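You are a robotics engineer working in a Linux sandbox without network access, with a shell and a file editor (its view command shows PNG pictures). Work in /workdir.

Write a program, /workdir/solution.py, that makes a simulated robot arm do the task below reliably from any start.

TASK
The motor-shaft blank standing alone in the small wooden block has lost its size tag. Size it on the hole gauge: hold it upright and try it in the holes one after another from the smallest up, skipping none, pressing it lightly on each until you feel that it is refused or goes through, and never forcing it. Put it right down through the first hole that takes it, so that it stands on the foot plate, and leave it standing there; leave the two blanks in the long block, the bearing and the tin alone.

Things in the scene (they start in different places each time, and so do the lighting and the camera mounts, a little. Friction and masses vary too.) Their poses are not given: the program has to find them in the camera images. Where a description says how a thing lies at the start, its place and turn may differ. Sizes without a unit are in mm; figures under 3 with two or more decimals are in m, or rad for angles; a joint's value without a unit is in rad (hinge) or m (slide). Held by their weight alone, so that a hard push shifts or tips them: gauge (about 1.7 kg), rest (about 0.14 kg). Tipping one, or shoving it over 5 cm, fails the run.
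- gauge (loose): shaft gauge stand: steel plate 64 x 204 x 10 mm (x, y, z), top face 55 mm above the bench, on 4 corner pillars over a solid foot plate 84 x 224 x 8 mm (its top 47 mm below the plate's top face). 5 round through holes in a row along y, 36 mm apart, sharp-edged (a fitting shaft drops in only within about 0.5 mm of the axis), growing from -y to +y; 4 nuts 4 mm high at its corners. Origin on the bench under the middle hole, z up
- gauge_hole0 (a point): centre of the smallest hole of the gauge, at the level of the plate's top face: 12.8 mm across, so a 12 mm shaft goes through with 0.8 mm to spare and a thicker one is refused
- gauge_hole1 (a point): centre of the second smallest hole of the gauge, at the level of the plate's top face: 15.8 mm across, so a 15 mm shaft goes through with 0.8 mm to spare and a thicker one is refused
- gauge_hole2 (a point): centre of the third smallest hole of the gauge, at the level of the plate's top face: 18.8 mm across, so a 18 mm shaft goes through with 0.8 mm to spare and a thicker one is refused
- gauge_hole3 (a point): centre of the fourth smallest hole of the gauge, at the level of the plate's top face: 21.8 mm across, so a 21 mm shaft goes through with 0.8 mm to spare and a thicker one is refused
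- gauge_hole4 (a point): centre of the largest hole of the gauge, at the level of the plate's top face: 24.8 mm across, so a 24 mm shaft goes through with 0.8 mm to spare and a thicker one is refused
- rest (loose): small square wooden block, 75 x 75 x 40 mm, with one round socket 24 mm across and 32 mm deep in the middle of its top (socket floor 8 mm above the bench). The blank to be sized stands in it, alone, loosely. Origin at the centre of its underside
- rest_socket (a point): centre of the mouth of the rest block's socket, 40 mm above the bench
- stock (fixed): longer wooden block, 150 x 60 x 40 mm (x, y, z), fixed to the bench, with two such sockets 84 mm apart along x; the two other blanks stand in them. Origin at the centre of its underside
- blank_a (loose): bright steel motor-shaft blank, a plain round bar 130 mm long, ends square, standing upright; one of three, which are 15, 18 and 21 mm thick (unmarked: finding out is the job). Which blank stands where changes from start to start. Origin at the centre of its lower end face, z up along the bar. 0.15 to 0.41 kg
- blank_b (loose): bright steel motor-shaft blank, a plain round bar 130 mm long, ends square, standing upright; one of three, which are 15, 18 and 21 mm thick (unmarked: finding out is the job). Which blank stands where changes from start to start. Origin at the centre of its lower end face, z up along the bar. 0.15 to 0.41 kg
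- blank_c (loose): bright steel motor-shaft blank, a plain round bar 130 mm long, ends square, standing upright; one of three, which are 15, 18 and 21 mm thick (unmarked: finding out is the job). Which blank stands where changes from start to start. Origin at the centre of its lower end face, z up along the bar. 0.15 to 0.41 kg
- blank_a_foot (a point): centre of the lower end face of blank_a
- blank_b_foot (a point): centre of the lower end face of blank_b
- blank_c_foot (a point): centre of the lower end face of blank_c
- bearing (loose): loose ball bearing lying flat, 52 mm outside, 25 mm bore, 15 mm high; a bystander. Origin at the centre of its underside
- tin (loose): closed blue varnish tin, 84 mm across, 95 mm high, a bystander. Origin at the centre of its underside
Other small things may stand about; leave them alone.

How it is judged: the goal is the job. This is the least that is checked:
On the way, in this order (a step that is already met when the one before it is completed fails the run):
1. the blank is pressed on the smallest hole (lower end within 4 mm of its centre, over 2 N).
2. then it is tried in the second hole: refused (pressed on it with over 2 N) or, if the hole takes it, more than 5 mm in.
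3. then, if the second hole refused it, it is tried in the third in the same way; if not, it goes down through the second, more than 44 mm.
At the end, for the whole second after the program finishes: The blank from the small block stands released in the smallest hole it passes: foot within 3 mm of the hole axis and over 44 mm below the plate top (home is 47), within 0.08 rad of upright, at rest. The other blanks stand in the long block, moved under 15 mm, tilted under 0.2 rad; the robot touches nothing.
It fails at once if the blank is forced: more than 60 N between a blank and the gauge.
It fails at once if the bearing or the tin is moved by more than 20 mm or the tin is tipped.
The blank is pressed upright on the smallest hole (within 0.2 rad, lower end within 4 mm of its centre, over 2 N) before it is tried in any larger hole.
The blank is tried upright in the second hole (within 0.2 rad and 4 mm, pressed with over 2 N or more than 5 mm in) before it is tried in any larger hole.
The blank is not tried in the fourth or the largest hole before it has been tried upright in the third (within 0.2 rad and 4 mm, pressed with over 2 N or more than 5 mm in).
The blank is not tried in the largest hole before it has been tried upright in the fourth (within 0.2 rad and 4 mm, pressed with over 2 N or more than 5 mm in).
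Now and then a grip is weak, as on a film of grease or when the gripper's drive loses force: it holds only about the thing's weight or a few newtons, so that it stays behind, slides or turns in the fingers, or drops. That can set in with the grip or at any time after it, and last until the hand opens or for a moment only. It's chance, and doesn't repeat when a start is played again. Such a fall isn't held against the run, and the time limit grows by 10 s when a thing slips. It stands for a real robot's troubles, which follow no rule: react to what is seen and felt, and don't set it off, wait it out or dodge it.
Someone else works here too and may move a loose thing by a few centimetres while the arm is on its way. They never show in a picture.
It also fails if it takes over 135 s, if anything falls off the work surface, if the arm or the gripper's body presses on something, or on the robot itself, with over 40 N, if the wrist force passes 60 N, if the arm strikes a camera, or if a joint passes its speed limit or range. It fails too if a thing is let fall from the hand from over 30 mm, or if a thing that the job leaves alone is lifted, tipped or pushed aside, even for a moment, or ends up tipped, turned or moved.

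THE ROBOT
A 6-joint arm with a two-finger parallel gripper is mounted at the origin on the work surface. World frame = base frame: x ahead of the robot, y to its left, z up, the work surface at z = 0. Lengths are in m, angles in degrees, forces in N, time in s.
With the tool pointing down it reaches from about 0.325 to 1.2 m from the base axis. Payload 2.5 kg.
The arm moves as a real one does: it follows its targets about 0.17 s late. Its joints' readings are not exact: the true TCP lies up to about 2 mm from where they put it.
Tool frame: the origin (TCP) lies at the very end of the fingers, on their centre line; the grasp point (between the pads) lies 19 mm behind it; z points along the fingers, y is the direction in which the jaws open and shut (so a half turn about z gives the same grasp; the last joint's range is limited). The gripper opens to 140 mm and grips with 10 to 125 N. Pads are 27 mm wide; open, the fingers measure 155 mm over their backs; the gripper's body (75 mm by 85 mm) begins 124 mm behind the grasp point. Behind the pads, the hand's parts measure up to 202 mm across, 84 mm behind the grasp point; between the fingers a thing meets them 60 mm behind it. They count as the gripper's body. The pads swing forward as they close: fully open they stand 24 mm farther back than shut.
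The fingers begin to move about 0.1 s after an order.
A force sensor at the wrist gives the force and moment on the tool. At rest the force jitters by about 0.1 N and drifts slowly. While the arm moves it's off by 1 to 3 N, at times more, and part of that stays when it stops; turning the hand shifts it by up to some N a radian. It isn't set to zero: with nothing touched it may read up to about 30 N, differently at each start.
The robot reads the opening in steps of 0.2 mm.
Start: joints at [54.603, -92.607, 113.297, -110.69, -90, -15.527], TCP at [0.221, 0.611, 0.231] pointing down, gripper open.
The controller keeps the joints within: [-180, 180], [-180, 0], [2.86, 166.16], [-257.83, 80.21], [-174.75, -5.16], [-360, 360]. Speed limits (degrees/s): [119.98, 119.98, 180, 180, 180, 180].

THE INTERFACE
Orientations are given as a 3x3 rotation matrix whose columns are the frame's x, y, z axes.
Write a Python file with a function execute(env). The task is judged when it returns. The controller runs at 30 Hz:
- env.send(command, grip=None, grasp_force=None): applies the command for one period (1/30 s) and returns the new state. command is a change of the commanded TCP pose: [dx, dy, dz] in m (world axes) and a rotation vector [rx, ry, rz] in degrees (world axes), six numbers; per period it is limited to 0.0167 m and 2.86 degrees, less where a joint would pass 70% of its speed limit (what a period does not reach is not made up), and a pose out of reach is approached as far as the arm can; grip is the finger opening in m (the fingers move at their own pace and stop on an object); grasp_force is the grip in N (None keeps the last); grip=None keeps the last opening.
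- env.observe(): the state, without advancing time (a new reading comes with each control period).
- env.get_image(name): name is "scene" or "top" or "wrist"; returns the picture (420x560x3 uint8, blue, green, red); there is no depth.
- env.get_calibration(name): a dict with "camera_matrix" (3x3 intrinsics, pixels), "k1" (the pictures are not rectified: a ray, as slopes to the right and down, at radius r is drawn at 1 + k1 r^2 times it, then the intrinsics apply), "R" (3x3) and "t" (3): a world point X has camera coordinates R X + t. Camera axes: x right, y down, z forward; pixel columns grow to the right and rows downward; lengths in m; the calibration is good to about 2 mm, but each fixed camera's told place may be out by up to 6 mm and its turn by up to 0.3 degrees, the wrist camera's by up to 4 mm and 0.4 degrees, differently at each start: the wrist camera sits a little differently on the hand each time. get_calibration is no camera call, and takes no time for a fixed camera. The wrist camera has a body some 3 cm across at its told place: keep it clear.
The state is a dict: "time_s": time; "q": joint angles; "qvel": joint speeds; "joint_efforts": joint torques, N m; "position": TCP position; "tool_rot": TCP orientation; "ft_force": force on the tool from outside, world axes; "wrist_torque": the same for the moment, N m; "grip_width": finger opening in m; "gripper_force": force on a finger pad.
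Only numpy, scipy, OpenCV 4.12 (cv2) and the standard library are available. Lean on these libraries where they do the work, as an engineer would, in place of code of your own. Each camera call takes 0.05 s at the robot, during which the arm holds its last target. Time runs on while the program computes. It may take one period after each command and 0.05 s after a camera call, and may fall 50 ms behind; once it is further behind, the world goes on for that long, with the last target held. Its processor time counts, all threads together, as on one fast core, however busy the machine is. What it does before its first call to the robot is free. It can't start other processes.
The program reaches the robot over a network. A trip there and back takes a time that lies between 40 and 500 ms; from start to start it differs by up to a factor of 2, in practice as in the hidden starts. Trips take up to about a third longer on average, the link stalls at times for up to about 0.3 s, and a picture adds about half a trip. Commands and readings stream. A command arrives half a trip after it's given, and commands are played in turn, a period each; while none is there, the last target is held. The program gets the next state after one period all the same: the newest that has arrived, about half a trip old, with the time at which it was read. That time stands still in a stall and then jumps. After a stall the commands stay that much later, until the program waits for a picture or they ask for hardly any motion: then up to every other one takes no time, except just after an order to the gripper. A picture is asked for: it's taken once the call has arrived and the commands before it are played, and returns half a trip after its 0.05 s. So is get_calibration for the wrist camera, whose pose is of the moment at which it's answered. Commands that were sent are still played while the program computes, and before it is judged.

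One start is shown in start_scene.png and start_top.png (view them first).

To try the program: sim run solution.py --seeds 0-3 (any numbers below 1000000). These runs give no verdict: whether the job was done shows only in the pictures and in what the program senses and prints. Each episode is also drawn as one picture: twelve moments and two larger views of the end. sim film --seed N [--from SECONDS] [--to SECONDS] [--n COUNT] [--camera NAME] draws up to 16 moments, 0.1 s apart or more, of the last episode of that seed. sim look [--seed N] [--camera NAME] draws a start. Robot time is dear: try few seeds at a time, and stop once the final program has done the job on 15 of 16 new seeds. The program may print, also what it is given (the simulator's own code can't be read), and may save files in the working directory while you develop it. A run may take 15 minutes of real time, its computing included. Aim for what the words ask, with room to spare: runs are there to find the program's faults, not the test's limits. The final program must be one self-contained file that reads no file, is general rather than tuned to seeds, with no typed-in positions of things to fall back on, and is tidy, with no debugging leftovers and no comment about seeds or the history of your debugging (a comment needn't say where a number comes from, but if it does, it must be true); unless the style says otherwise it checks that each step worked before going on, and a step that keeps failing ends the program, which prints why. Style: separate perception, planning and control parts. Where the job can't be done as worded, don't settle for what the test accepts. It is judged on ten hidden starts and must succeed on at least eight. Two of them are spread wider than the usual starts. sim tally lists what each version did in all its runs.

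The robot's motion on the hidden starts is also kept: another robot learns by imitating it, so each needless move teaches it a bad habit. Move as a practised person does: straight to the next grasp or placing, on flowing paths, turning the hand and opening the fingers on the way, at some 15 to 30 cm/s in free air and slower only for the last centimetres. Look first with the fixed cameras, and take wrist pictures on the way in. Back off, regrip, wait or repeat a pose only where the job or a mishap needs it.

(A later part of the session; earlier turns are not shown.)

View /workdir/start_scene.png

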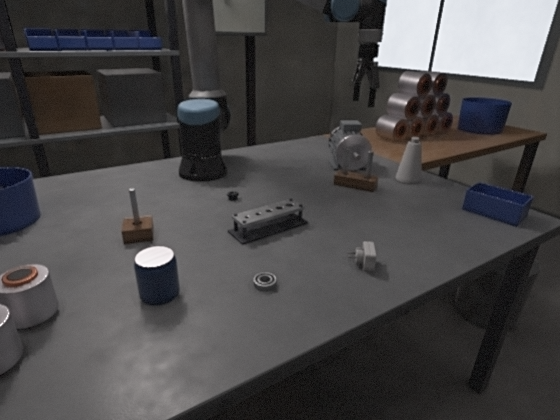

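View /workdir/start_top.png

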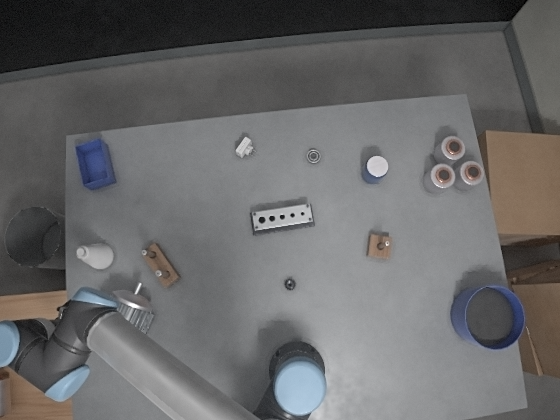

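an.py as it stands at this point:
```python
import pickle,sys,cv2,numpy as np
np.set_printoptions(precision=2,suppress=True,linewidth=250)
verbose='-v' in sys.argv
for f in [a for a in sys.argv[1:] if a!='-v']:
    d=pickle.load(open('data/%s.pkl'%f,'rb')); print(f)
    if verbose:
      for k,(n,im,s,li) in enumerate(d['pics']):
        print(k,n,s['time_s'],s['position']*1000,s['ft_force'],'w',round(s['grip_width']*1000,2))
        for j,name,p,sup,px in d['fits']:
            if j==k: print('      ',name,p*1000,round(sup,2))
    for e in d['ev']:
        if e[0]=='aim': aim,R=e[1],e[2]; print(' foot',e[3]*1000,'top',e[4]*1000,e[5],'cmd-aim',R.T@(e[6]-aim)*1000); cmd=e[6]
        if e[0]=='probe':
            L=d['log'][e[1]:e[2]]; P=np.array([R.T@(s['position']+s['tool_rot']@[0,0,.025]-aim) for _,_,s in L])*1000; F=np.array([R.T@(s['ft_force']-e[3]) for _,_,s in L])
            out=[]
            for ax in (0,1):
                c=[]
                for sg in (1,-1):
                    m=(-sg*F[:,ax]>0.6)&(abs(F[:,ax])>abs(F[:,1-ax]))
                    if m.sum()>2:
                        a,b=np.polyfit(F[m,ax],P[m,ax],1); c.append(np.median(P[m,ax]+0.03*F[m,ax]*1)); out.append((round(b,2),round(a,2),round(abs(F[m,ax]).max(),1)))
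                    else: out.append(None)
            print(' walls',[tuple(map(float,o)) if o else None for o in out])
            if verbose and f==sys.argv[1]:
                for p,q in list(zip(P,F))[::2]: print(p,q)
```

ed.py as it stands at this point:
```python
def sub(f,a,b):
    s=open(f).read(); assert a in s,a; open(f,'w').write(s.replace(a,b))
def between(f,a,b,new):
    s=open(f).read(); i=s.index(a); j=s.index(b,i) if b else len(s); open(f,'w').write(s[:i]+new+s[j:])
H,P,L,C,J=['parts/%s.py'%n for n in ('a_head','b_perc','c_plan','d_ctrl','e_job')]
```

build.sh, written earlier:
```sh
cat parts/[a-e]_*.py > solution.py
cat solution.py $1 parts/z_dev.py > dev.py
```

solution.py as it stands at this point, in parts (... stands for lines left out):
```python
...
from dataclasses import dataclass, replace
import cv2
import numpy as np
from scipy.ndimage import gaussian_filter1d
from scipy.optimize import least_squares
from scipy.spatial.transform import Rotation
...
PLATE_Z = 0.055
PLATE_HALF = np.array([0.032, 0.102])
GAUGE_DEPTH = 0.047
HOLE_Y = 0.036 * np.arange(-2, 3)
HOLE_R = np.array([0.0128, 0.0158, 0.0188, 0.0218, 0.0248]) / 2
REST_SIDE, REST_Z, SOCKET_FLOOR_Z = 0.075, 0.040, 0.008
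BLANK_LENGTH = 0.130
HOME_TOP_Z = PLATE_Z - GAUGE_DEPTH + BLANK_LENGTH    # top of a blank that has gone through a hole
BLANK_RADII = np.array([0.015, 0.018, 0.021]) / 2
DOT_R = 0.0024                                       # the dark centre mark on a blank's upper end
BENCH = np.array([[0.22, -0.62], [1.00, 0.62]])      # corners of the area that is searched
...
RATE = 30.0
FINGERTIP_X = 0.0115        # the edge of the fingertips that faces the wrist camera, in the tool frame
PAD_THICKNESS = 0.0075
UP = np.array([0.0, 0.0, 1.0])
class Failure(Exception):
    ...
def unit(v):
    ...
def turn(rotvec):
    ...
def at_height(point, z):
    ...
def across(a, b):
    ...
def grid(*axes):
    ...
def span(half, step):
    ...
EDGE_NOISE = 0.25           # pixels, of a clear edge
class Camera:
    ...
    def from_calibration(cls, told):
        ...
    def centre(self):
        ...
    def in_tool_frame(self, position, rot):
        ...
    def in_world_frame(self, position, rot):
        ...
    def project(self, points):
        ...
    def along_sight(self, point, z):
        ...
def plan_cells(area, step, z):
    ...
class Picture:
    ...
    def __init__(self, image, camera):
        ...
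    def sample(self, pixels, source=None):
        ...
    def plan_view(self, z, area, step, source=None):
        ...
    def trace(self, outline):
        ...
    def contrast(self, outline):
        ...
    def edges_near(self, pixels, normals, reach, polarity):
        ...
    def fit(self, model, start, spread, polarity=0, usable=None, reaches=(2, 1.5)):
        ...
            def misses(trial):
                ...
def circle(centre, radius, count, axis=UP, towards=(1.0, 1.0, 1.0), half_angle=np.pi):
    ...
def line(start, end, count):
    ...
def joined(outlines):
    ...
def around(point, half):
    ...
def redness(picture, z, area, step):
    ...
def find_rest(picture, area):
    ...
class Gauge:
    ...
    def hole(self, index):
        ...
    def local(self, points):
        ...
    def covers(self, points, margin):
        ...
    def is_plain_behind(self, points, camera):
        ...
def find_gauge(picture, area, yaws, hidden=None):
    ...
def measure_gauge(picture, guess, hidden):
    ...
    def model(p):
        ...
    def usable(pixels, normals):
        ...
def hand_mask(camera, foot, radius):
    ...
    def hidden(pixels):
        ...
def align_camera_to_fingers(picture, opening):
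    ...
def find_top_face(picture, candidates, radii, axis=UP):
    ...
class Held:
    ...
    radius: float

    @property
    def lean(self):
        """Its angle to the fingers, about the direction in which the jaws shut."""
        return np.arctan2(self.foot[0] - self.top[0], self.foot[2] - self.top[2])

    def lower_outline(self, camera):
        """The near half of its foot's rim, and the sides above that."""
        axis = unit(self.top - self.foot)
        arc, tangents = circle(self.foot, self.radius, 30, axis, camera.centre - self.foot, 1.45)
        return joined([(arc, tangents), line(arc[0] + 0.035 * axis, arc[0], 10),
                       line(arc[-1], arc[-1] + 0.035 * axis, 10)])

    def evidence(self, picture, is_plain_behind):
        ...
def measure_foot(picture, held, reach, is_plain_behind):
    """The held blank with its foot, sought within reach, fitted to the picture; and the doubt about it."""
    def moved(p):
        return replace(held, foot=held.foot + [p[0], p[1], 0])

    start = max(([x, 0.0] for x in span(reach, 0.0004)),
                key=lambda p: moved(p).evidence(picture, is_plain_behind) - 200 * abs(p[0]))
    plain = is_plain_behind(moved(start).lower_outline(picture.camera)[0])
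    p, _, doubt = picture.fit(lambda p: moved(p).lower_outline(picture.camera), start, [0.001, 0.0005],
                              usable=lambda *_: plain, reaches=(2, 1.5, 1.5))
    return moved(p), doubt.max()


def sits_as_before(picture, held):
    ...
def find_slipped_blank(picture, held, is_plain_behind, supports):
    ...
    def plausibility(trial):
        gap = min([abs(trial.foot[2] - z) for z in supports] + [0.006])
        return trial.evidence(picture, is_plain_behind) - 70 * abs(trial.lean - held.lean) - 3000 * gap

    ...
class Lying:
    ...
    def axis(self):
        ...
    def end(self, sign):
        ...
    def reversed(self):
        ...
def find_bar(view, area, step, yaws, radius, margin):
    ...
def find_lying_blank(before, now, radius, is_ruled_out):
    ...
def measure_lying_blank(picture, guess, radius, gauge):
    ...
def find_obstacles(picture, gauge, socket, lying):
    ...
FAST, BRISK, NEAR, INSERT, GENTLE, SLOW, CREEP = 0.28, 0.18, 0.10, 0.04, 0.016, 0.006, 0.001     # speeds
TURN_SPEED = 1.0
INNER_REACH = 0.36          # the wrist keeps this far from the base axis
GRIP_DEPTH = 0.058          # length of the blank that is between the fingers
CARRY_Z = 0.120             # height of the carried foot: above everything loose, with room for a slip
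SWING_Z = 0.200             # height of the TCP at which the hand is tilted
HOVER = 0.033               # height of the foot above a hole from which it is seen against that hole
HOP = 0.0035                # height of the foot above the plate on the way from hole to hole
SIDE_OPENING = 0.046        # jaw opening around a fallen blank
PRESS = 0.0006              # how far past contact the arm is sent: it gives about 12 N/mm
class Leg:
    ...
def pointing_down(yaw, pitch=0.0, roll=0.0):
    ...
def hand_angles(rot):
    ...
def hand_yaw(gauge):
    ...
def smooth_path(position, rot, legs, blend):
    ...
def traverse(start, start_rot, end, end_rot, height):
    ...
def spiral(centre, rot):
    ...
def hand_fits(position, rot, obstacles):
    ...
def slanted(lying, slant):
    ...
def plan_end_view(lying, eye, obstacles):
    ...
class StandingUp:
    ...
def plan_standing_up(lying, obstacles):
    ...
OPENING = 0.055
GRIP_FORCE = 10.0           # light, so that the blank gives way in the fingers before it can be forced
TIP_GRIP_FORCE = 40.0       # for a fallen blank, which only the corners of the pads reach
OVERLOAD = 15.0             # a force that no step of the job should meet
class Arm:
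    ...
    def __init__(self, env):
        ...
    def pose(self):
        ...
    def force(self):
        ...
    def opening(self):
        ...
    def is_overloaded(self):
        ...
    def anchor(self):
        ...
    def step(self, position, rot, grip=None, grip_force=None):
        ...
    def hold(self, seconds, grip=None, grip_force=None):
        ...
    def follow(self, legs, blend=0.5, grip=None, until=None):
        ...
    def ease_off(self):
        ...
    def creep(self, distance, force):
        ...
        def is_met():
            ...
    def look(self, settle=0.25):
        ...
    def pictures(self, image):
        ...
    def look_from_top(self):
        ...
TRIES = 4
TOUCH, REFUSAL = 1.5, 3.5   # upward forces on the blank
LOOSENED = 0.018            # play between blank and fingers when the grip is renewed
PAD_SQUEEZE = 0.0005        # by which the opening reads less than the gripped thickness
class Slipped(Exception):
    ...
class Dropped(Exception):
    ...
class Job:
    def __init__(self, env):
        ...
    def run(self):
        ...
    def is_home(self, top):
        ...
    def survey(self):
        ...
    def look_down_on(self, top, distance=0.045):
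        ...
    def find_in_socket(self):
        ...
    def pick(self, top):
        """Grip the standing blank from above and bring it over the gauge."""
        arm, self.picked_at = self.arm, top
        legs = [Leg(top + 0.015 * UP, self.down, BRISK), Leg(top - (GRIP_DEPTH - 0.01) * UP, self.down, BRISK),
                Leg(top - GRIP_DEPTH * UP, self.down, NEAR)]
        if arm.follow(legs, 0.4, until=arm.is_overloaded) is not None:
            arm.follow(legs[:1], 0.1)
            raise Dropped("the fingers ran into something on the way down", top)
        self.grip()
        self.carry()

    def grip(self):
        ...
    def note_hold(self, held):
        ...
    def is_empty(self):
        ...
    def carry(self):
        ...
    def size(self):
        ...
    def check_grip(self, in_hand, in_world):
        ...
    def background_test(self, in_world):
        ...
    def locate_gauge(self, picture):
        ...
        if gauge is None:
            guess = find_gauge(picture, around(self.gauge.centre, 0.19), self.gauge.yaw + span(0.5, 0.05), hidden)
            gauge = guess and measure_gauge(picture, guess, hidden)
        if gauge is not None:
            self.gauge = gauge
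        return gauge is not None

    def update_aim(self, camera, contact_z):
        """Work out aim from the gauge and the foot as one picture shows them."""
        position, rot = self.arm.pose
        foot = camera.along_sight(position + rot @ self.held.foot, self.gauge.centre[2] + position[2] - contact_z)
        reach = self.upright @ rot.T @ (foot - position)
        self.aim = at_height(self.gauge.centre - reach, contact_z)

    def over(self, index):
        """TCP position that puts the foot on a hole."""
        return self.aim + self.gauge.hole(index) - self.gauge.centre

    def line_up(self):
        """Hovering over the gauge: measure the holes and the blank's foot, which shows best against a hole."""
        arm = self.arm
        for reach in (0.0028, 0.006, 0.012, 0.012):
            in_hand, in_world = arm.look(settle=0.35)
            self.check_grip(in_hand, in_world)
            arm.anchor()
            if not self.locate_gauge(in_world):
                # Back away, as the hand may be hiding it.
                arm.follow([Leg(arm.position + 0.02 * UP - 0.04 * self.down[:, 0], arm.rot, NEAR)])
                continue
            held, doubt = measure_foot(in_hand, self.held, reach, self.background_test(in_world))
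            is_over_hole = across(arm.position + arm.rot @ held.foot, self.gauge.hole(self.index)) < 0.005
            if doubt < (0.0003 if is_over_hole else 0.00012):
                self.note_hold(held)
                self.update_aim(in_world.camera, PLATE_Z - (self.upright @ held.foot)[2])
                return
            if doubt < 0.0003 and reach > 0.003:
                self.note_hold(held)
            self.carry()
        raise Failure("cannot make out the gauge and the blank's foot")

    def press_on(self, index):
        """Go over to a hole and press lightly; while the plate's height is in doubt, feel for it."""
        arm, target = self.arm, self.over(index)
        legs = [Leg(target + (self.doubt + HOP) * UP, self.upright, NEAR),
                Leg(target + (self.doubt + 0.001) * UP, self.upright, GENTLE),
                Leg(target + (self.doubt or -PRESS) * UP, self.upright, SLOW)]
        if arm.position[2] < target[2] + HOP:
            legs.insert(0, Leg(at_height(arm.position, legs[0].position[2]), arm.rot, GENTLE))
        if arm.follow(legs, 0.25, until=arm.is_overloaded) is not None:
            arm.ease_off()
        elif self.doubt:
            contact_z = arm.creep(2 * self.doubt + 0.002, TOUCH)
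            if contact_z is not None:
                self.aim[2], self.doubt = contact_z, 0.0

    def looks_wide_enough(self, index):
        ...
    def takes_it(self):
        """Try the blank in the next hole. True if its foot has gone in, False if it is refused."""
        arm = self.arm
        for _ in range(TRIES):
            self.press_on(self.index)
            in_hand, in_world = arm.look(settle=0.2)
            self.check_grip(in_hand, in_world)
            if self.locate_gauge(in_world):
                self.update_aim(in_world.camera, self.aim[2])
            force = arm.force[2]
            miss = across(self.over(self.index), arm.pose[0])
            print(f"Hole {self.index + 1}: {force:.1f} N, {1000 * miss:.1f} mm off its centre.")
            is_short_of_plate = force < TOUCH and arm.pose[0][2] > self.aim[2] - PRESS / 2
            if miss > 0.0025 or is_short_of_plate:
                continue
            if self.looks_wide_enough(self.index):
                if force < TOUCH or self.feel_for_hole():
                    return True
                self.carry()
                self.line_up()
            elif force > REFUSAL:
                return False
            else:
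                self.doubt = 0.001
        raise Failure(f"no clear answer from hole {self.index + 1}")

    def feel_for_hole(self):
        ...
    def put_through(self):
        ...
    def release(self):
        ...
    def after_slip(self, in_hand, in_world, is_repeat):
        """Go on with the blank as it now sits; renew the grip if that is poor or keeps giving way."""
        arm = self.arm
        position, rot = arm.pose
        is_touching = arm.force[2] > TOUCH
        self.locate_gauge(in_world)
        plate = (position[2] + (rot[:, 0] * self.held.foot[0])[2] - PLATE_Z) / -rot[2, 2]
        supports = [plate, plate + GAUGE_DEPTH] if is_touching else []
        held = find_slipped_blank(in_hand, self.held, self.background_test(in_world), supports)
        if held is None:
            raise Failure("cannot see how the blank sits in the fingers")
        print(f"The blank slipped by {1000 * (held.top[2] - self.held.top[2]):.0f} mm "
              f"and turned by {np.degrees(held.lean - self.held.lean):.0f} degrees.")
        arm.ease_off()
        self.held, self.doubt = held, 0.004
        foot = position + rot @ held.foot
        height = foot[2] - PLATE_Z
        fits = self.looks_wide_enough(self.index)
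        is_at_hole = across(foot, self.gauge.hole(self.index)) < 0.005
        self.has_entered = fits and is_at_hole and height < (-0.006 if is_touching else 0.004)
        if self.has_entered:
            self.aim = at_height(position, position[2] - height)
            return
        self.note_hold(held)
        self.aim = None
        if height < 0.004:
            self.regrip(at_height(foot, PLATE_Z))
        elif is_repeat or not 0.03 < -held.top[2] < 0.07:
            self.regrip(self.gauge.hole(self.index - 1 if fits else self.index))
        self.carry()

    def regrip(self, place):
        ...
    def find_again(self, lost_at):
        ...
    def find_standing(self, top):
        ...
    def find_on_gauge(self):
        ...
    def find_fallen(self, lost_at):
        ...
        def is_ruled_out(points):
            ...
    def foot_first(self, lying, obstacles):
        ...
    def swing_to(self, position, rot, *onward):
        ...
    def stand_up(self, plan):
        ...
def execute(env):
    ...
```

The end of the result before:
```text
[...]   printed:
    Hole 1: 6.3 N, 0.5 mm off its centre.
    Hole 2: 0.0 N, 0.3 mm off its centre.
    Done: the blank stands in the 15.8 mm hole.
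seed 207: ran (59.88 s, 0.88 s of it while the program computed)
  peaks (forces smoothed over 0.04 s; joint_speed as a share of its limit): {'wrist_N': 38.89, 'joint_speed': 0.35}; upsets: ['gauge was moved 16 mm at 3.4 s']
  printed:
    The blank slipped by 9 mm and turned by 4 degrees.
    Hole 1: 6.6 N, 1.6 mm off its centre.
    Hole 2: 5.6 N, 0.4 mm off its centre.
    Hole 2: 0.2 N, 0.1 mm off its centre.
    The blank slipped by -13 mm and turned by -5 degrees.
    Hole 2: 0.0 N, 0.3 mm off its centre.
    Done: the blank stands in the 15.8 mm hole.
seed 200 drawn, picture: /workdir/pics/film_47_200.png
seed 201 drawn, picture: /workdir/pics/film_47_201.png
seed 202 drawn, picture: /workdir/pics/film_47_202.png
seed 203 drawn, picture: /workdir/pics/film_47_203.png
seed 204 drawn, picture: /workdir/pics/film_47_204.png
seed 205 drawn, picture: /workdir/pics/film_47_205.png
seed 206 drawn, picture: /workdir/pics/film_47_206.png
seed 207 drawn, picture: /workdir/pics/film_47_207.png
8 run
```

```bash
cd /workdir; sim film --seed 207 --from 8 --to 48 --n 16 --camera wrist; cp pics/part_*_207.png v.png; sim run dev.py --seeds 204,207
```

View /workdir/v.png

```text
picture: /workdir/pics/part_4_207.png
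seed 204: ran (32.12 s, 0.68 s of it while the program computed)
  peaks (forces smoothed over 0.04 s; joint_speed as a share of its limit): {'wrist_N': 4.76, 'joint_speed': 0.39}
  printed:
    Lost the blank: it slid out of the fingers.
    The blank slipped by 2 mm and turned by -1 degrees.
    Hole 1: 6.8 N, 0.3 mm off its centre.
    Hole 2: 7.0 N, 0.3 mm off its centre.
    Hole 3: 0.0 N, 0.4 mm off its centre.
    Done: the blank stands in the 18.8 mm hole.
    r_010262
seed 207: ran (25.19 s, 0.61 s of it while the program computed)
  peaks (forces smoothed over 0.04 s; joint_speed as a share of its limit): {'wrist_N': 6.87, 'joint_speed': 0.35}; upsets: ['gauge was moved 16 mm at 3.3 s']
  printed:
    Hole 1: 8.5 N, 0.7 mm off its centre.
    Hole 2: 0.2 N, 0.2 mm off its centre.
    Done: the blank stands in the 15.8 mm hole.
    r_009718
seed 204 drawn, picture: /workdir/pics/film_49_204.png
seed 207 drawn, picture: /workdir/pics/film_49_207.png
2 run
```

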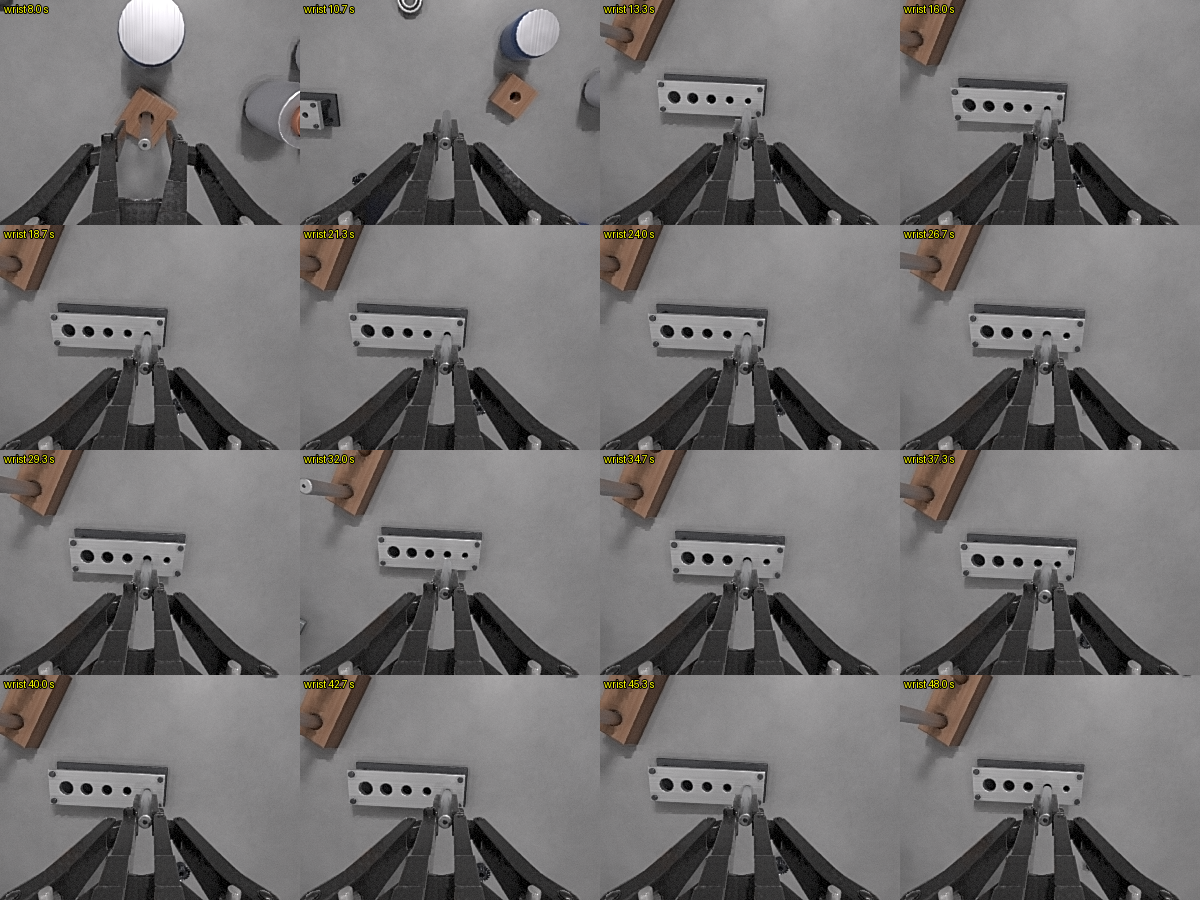

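```bash
cd /workdir; python3 an.py -v r_010262 r_009718| cut -c1-130;  python3 -c "
import pickle,cv2,numpy as np
e=pickle.load(open('data/r_010262.pkl','rb'));print([round(p[2]['gripper_force'],1) for p in e['pics']])
d=pickle.load(open('data/r_009718.pkl','rb'))
T=[]
for e,ks in ((e,(2,4,5,6)),(d,(2,3,4,5))):
  r=[]
  for k in ks:
    S=4;o=np.array([220,190]);v=cv2.resize(e['pics'][k][1][190:320,220:340],None,fx=S,fy=S,interpolation=cv2.INTER_CUBIC)
    for j,n,p,s,px in e['fits']:
        if j==k and n!='measure_gauge':
            for q in px[::2]: cv2.circle(v,tuple(np.round((q-o+.5)*S-.5).astype(int).tolist()),1,(0,0,255),-1)
    r.append(v)
  T.append(np.hstack(r))
cv2.imwrite('v.png',np.vstack(T))"
```

View /workdir/v.png

```text
r_010262
0 top 0.5167 [220.95 611.3  231.2 ] [ 1.75  0.52 -4.3 ] w 139.92
1 wrist 5.6917 [ 438.79 -288.92  183.12] [ 1.68  0.51 -4.2 ] w 54.96
       align_camera_to_fingers [ 0.5  -1.15  0.    0.08  0.07] 0.79
       find_top_face [-0.09  0.91  2.35  0.08  0.08] 1.0
2 wrist 7.625 [ 448.41 -290.26   80.08] [0.78 1.57 0.14] w 17.63
       find_top_face [0.22 0.19 2.46 0.07 0.07] 0.96
3 wrist 11.2917 [ 436.05 -287.43  182.89] [ 1.75  0.65 -4.3 ] w 54.96
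       find_top_face [-0.32  0.9   2.36  0.08  0.08] 1.0
4 wrist 13.225 [ 448.63 -289.26   80.06] [ 1.71  1.14 -2.68] w 17.4
       find_top_face [-0.24  0.01  2.41  0.07  0.08] 1.0
5 wrist 15.9917 [441.9  -66.17 159.76] [ 1.75  0.42 -7.12] w 17.63
       find_top_face [-0.04  0.38  2.41  0.06  0.07] 0.96
       measure_gauge [ 451.88    7.13   53.37 6095.98   -0.24    0.05    0.06] 0.97
       find_top_face [-0.11 -0.17  2.46  0.06  0.07] 0.96
6 wrist 17.55 [439.54 -63.62 161.34] [ 1.63  0.61 -7.15] w 17.63
       find_top_face [0.02 0.   2.42 0.06 0.07] 0.96
       measure_gauge [ 451.89    7.18   53.3  6096.67   -0.22    0.05    0.05] 0.96
       measure_foot [ 1.12 -0.24  0.1   0.12] 0.81
7 wrist 22.85 [439.41 -63.94 129.31] [ 0.62  1.16 -0.34] w 17.63
       find_top_face [-0.01 -0.01  2.48  0.06  0.07] 0.96
       measure_gauge [ 451.65    7.15   52.9  6096.26   -0.17    0.05    0.07] 0.98
8 wrist 24.8417 [446.14 -28.68 129.26] [ 0.16  1.22 -0.2 ] w 17.63
       find_top_face [-0.01 -0.03  2.47  0.06  0.07] 0.96
       measure_gauge [ 451.84    7.28   52.81 6096.22   -0.14    0.05    0.05] 0.96
9 wrist 26.75 [452.7    6.96 128.84] [ 1.57  0.52 -7.15] w 17.63
       find_top_face [0.01 0.02 2.44 0.06 0.07] 0.96
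       measure_gauge [ 452.07    7.39   52.5  6096.78   -0.15    0.05    0.04] 0.9
10 wrist 30.6833 [453.02   6.83 177.86] [ 1.53  0.52 -4.3 ] w 54.96
       find_top_face [-0.57  0.59  2.39  0.07  0.08] 1.0
r_009718
0 top 0.7917 [220.93 611.32 231.21] [-0.64 -4.62 -2.61] w 139.92
1 wrist 6.4167 [ 542.55 -369.68  183.08] [-1.16 -4.99 -2.89] w 54.96
       align_camera_to_fingers [ 4.26 -2.65  0.    0.06  0.06] 1.0
       find_top_face [-0.06  0.53  2.37  0.07  0.07] 1.0
2 wrist 8.6083 [ 561.73 -373.02   80.14] [-1.61 -4.13  0.29] w 14.43
       find_top_face [0.18 0.44 2.47 0.05 0.06] 0.92
3 wrist 12.5083 [458.84  85.61 159.81] [-1.17 -4.94 -4.61] w 14.43
       find_top_face [-0.05  0.08  2.41  0.06  0.07] 1.0
       measure_gauge [472.99 158.12  54.68  52.22  -0.23   0.05   0.04] 0.97
       measure_foot [ 0.15 -0.33  0.36  0.22] 0.53
4 wrist 14.0 [477.12  86.45 159.96] [-1.24 -5.   -4.68] w 14.43
       find_top_face [-0.01  0.09  2.42  0.06  0.07] 0.96
       measure_gauge [473.06 157.98  54.85  51.55  -0.24   0.07   0.05] 0.93
       measure_foot [ 0.61 -0.32  0.09  0.16] 0.79
5 wrist 17.4167 [477.12  85.86 127.01] [-2.94 -4.65  3.81] w 14.43
       find_top_face [-0.05  0.02  2.42  0.06  0.07] 0.92
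       measure_gauge [472.62 157.81  54.54  53.09  -0.17   0.06   0.05] 0.89
6 wrist 19.5083 [474.56 121.7  126.63] [-1.19 -4.89 -4.5 ] w 14.43
       find_top_face [-0.05  0.05  2.4   0.06  0.07] 0.96
       measure_gauge [472.63 157.98  54.34  52.59  -0.21   0.06   0.05] 0.9
7 wrist 23.675 [474.79 121.67 178.06] [-1.3  -5.07 -2.72] w 54.96
       find_top_face [0.34 0.55 2.35 0.08 0.08] 1.0
[0.0, 0.0, 13.1, 0.0, 14.7, 11.0, 11.0, 11.6, 11.6, 11.1, 0.0]
```

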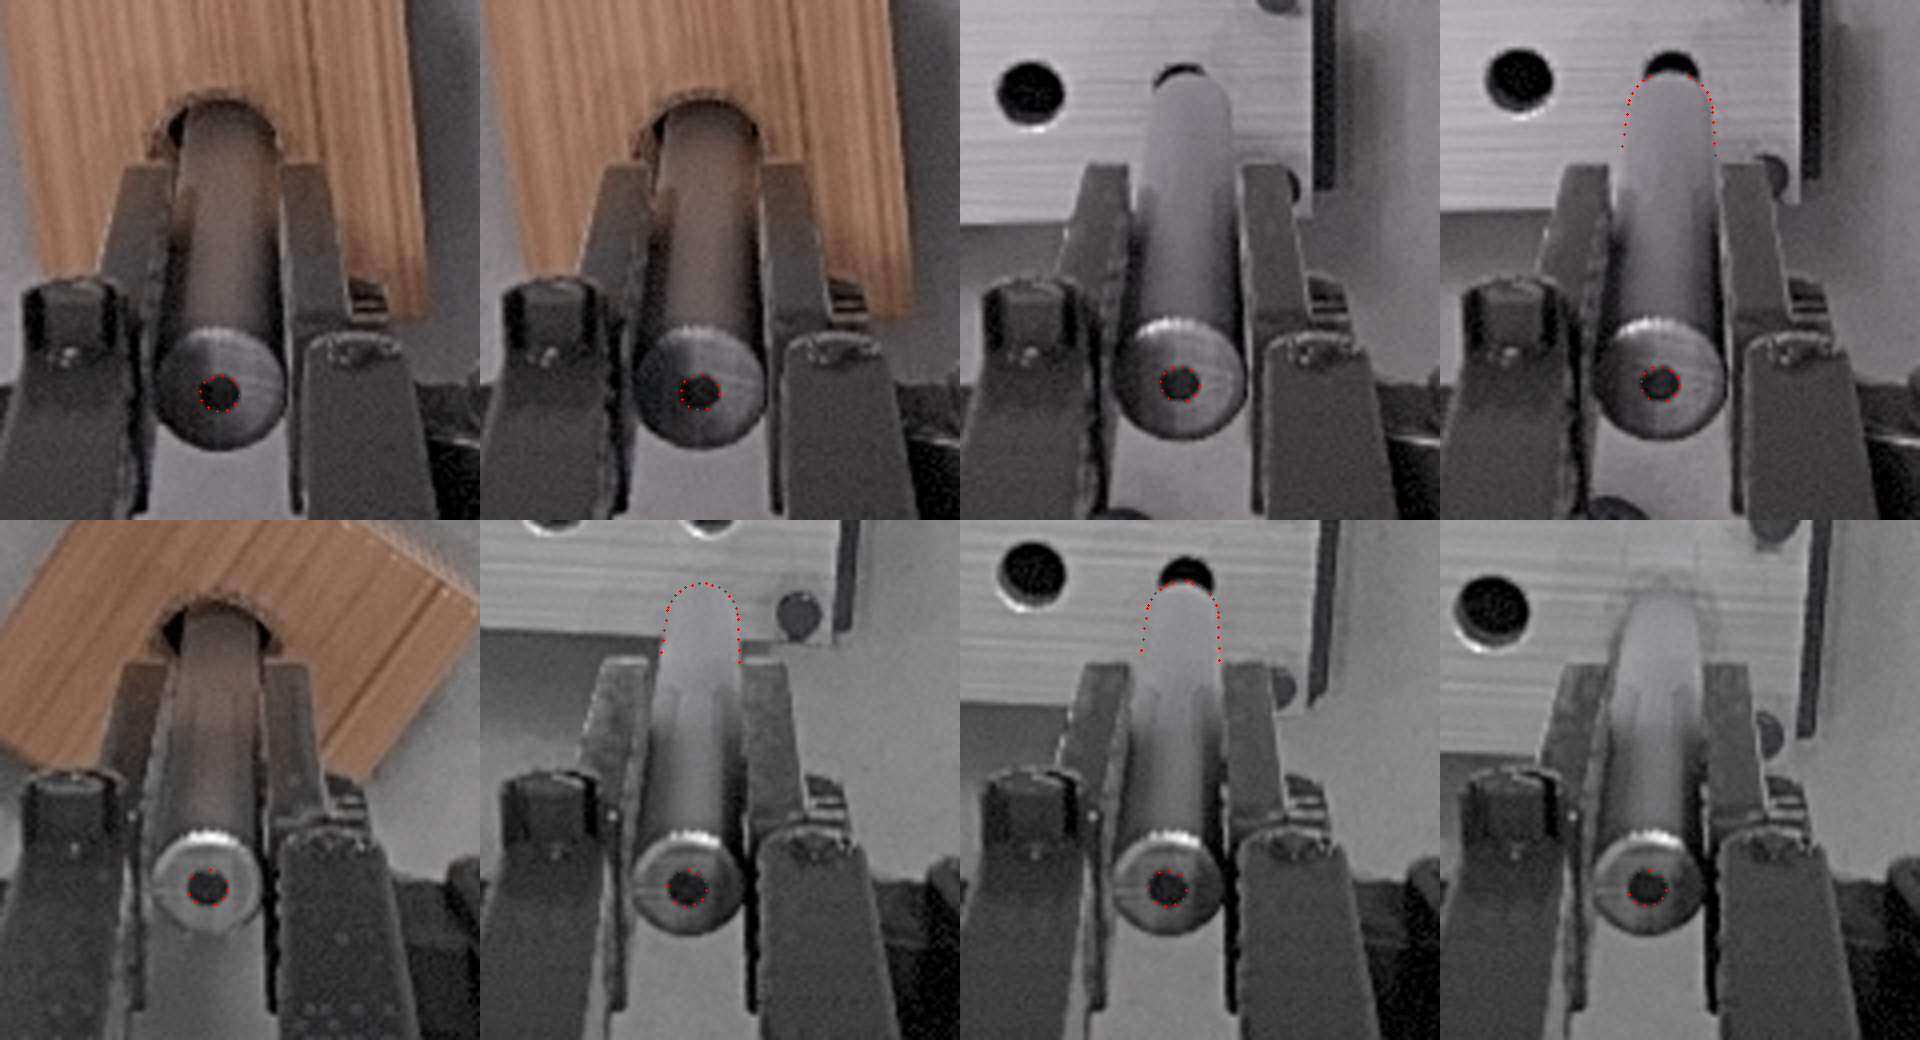

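```bash
cd /workdir; python3 - <<'E'
from ed import *
between(J,'    def update_aim','    def over(self','''    def update_aim(self, camera):
        """Work out aim from the gauge and the foot as one picture shows them. Returns the foot as seen."""
        position, rot = self.arm.pose
        foot = position + rot @ self.held.foot
        foot = camera.along_sight(foot, foot[2] + self.gauge.centre[2] - PLATE_Z)
        reach = self.upright @ rot.T @ (foot - position)
        self.aim = at_height(self.gauge.centre - reach, PLATE_Z - (self.upright @ self.held.foot)[2])
        return foot

''')
sub(J,'self.update_aim(in_world.camera, PLATE_Z - (self.upright @ held.foot)[2])','self.update_aim(in_world.camera)')
sub(J,'''                self.aim[2], self.doubt = contact_z, 0.0
''','''                self.note_hold(self.held.farther_by(contact_z - target[2], arm.camera))
                self.doubt = 0.0
''')
between(J,'            if self.locate_gauge(in_world):\n                self.update_aim','            print(f"Hole','''            self.locate_gauge(in_world)
            miss = across(self.update_aim(in_world.camera), self.gauge.hole(self.index))
            force = arm.force[2]
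''')
sub(P,'    def lower_outline(','''    def farther_by(self, distance, camera):
        """A blank that looks the same to the camera, but sticks out farther."""
        top, foot = (camera.along_sight(end, end[2] + distance) for end in (self.top, self.foot))
        return Held(top, foot, self.radius)

    def lower_outline(''')
sub(P,'- 70 * abs(trial.lean','- 130 * abs(trial.lean')
sub(P,'''    p, _, doubt = picture.fit(lambda p: moved(p).lower_outline(picture.camera), start, [0.001, 0.0005],
                              usable=lambda *_: plain, reaches=(2, 1.5, 1.5))
    return moved(p), doubt.max()''','''    p, support, doubt = picture.fit(lambda p: moved(p).lower_outline(picture.camera), start, [0.001, 0.0005],
                                    usable=lambda *_: plain, reaches=(2, 1.5, 1.5))
    return moved(p), doubt.max() if support > 0.55 else np.inf''')
sub(J,'measure_foot(in_hand, self.held, reach, self','measure_foot(in_hand, self.held, max(reach, 2 * self.doubt), self')
sub(J,'''        print(f"The blank slipped by {1000 * (held.top[2] - self.held.top[2]):.0f} mm "
              f"and turned by {np.degrees(held.lean - self.held.lean):.0f} degrees.")
''','''        slide, tilt = held.top[2] - self.held.top[2], held.lean - self.held.lean
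        print(f"The blank slipped by {1000 * slide:.0f} mm and turned by {np.degrees(tilt):.0f} degrees.")
''')
sub(J,'self.held, self.doubt = held, 0.004','self.held, self.doubt = held, min(0.001 + abs(slide) / 2, 0.004)')
E
python3 - <<'E'
import pickle,glob,numpy as np
np.set_printoptions(precision=2,suppress=True)
for f in sorted(glob.glob('/workdir/data/r_*.pkl')):
    d=pickle.load(open(f,'rb'))
    print(f[-12:],[ (j,(p*1000).round(2).tolist(),round(float(s),2)) for j,n,p,s,_ in d['fits'] if n in('measure_foot','find_foot') and len(p)==4])
E
```

```text
r_003150.pkl [(8, [0.76, -0.32, 0.1, 0.1], 0.9)]
r_003512.pkl [(3, [0.68, 0.0, 0.12, 0.09], 0.98)]
r_006915.pkl [(3, [-0.06, -0.5, 0.1, 0.16], 0.65), (4, [0.06, -0.57, 0.1, 0.18], 0.68)]
r_007142.pkl []
r_008507.pkl []
r_009718.pkl [(3, [0.15, -0.33, 0.36, 0.22], 0.53), (4, [0.61, -0.32, 0.09, 0.16], 0.79)]
r_010262.pkl [(6, [1.12, -0.24, 0.1, 0.12], 0.81)]
r_011778.pkl []
r_012364.pkl [(3, [0.38, -0.35, 0.23, 0.16], 0.68), (4, [0.54, -0.4, 0.09, 0.15], 0.82)]
r_013505.pkl [(3, [0.01, -0.59, 0.13, 0.14], 0.83), (8, [0.1, -0.16, 0.09, 0.12], 0.88)]
r_014421.pkl [(3, [-0.03, -0.33, 0.14, 0.06], 1.0), (4, [0.54, -0.36, 0.12, 0.07], 1.0)]
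r_014499.pkl [(5, [0.33, -0.0, 0.12, 0.09], 1.0), (9, [0.84, 0.51, 0.08, 0.09], 1.0)]
r_015854.pkl []
r_016940.pkl [(3, [0.24, 0.29, 0.13, 0.12], 0.98), (4, [0.94, 0.29, 0.1, 0.12], 1.0), (6, [-0.98, 0.02, 0.09, 0.17], 0.77)]
r_017510.pkl [(8, [-1.25, 0.3, 0.6, 0.14], 0.63), (9, [0.81, 0.16, 0.1, 0.13], 0.78)]
r_020478.pkl [(3, [-0.45, -0.73, 0.12, 0.1], 1.0), (4, [-0.5, -0.78, 0.11, 0.09], 1.0)]
r_021058.pkl []
r_022251.pkl [(4, [-0.13, -0.03, 0.09, 0.1], 1.0)]
r_024086.pkl [(3, [0.23, 0.17, 0.15, 0.18], 1.0), (4, [0.37, 0.26, 0.1, 0.11], 0.95)]
r_025128.pkl [(3, [-0.33, 0.22, 0.1, 0.1], 1.0), (4, [0.05, 0.18, 0.09, 0.08], 1.0)]
r_030217.pkl [(3, [-1.58, -0.1, 0.13, 0.09], 1.0), (4, [-1.26, -0.29, 0.13, 0.1], 1.0), (6, [0.53, -1.01, 0.42, 0.22], 0.32), (7, [-6.45, 0.14, 0.15, 0.08], 0.95), (8, [0.31, -0.01, 0.2, 0.09], 0.93)]
r_035939.pkl []
```

```bash
cd /workdir; python3 - <<'E'
from ed import *
between(J,'            is_over_hole = across','            self.carry()\n        raise Failure("cannot make','''            is_clear = doubt < 0.00024
            is_over_hole = across(arm.position + arm.rot @ held.foot, self.gauge.hole(self.index)) < 0.005
            if is_clear:
                self.note_hold(held)
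            if is_clear and is_over_hole:
                self.update_aim(in_world.camera)
                return
''')
E
sh build.sh parts/y_fault.py; printf 'carry 0.5 1\ncarry 0.5 2\nhop 0.2 3\n' > faults.txt; for s in 207 207 2; do sim run dev.py --seeds $s | grep -v '^1 run'; done;  python3 an.py -v r_009718 | cut -c1-130
```

```text
seed 207: ran (27.52 s, 0.68 s of it while the program computed)
  peaks (forces smoothed over 0.04 s; joint_speed as a share of its limit): {'wrist_N': 6.13, 'joint_speed': 0.35}; upsets: ['gauge was moved 16 mm at 3.4 s']
  printed:
    FAULT carry 0.5 1
    fault at 9.7417
    The blank slipped by 5 mm and turned by 0 degrees.
    Hole 1: 7.7 N, 0.9 mm off its centre.
    Hole 2: 0.1 N, 0.2 mm off its centre.
    Done: the blank stands in the 15.8 mm hole.
    r_009718
seed 207 drawn, picture: /workdir/pics/film_50_207.png
seed 207: ran (33.34 s, 0.71 s of it while the program computed)
  peaks (forces smoothed over 0.04 s; joint_speed as a share of its limit): {'wrist_N': 5.24, 'joint_speed': 0.35}; upsets: ['gauge was moved 16 mm at 3.4 s']
  printed:
    FAULT carry 0.5 2
    fault at 9.8083
    The blank slipped by 23 mm and turned by 2 degrees.
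    Hole 1: 7.0 N, 1.0 mm off its centre.
    Hole 2: 4.8 N, 0.4 mm off its centre.
    Done: the blank stands in the 15.8 mm hole.
    r_009718
seed 207 drawn, picture: /workdir/pics/film_51_207.png
seed 2: ran (39.93 s, 1.06 s of it while the program computed)
  peaks (forces smoothed over 0.04 s; joint_speed as a share of its limit): {'wrist_N': 26.42, 'joint_speed': 0.3}; upsets: ['gauge was moved 19 mm at 11.4 s']
  printed:
    FAULT hop 0.2 3
    Hole 1: 8.4 N, 0.8 mm off its centre.
    fault at 20.4167
    The blank slipped by 3 mm and turned by -0 degrees.
    Hole 2: 8.8 N, 0.6 mm off its centre.
    Hole 3: 6.6 N, 0.3 mm off its centre.
    Hole 4: 0.3 N, 0.3 mm off its centre.
    Done: the blank stands in the 21.8 mm hole.
    r_011778
seed 2 drawn, picture: /workdir/pics/film_52_2.png
r_009718
0 top 0.7917 [220.93 611.32 231.21] [-0.64 -4.62 -2.61] w 139.92
1 wrist 6.4583 [ 542.54 -369.68  183.11] [-1.2  -4.88 -2.73] w 54.96
       align_camera_to_fingers [ 4.25 -2.67  0.    0.06  0.06] 1.0
       find_top_face [-0.37  0.11  2.37  0.07  0.07] 1.0
2 wrist 8.7 [ 561.72 -373.02   80.11] [-1.58 -4.14  0.18] w 14.43
       find_top_face [0.19 0.44 2.46 0.05 0.07] 0.92
3 wrist 12.6 [458.82  85.63 159.77] [-1.21 -4.97 -4.62] w 14.2
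       find_top_face [-0.08  0.01  2.39  0.6   0.29] 0.29
       measure_gauge [472.95 158.11  54.64  52.09  -0.22   0.05   0.04] 0.97
       find_top_face [-0.05  0.03  2.37  0.07  0.08] 1.0
4 wrist 14.4 [476.3   86.17 182.76] [-1.18 -4.94 -4.61] w 14.2
       find_top_face [-0.41  0.04  2.49  0.07  0.08] 1.0
       measure_gauge [473.04 158.11  54.81  52.1   -0.27   0.07   0.05] 0.94
       measure_foot [-2.13 -0.24  0.14  0.22] 0.65
5 wrist 22.1083 [475.43  85.69 148.49] [-2.   -4.55  2.39] w 14.2
       find_top_face [ 0.08 -0.08  2.43  0.07  0.08] 1.0
       measure_gauge [472.82 157.85  54.57  52.94  -0.18   0.06   0.05] 0.93
6 wrist 24.1667 [472.97 121.41 148.46] [-1.6  -4.83  0.18] w 14.2
       find_top_face [ 0.02 -0.06  2.4   0.07  0.08] 1.0
       measure_gauge [472.85 158.08  54.58  53.77  -0.24   0.06   0.05] 0.94
7 wrist 27.8667 [473.59 122.08 148.13] [-0.83 -4.93 -4.47] w 14.2
       find_top_face [ 0.06 -0.05  2.41  0.07  0.07] 1.0
8 wrist 31.8583 [473.76 122.03 178.02] [-1.1  -4.95 -2.65] w 54.96
       find_top_face [0.48 0.09 2.37 0.08 0.09] 1.0
```

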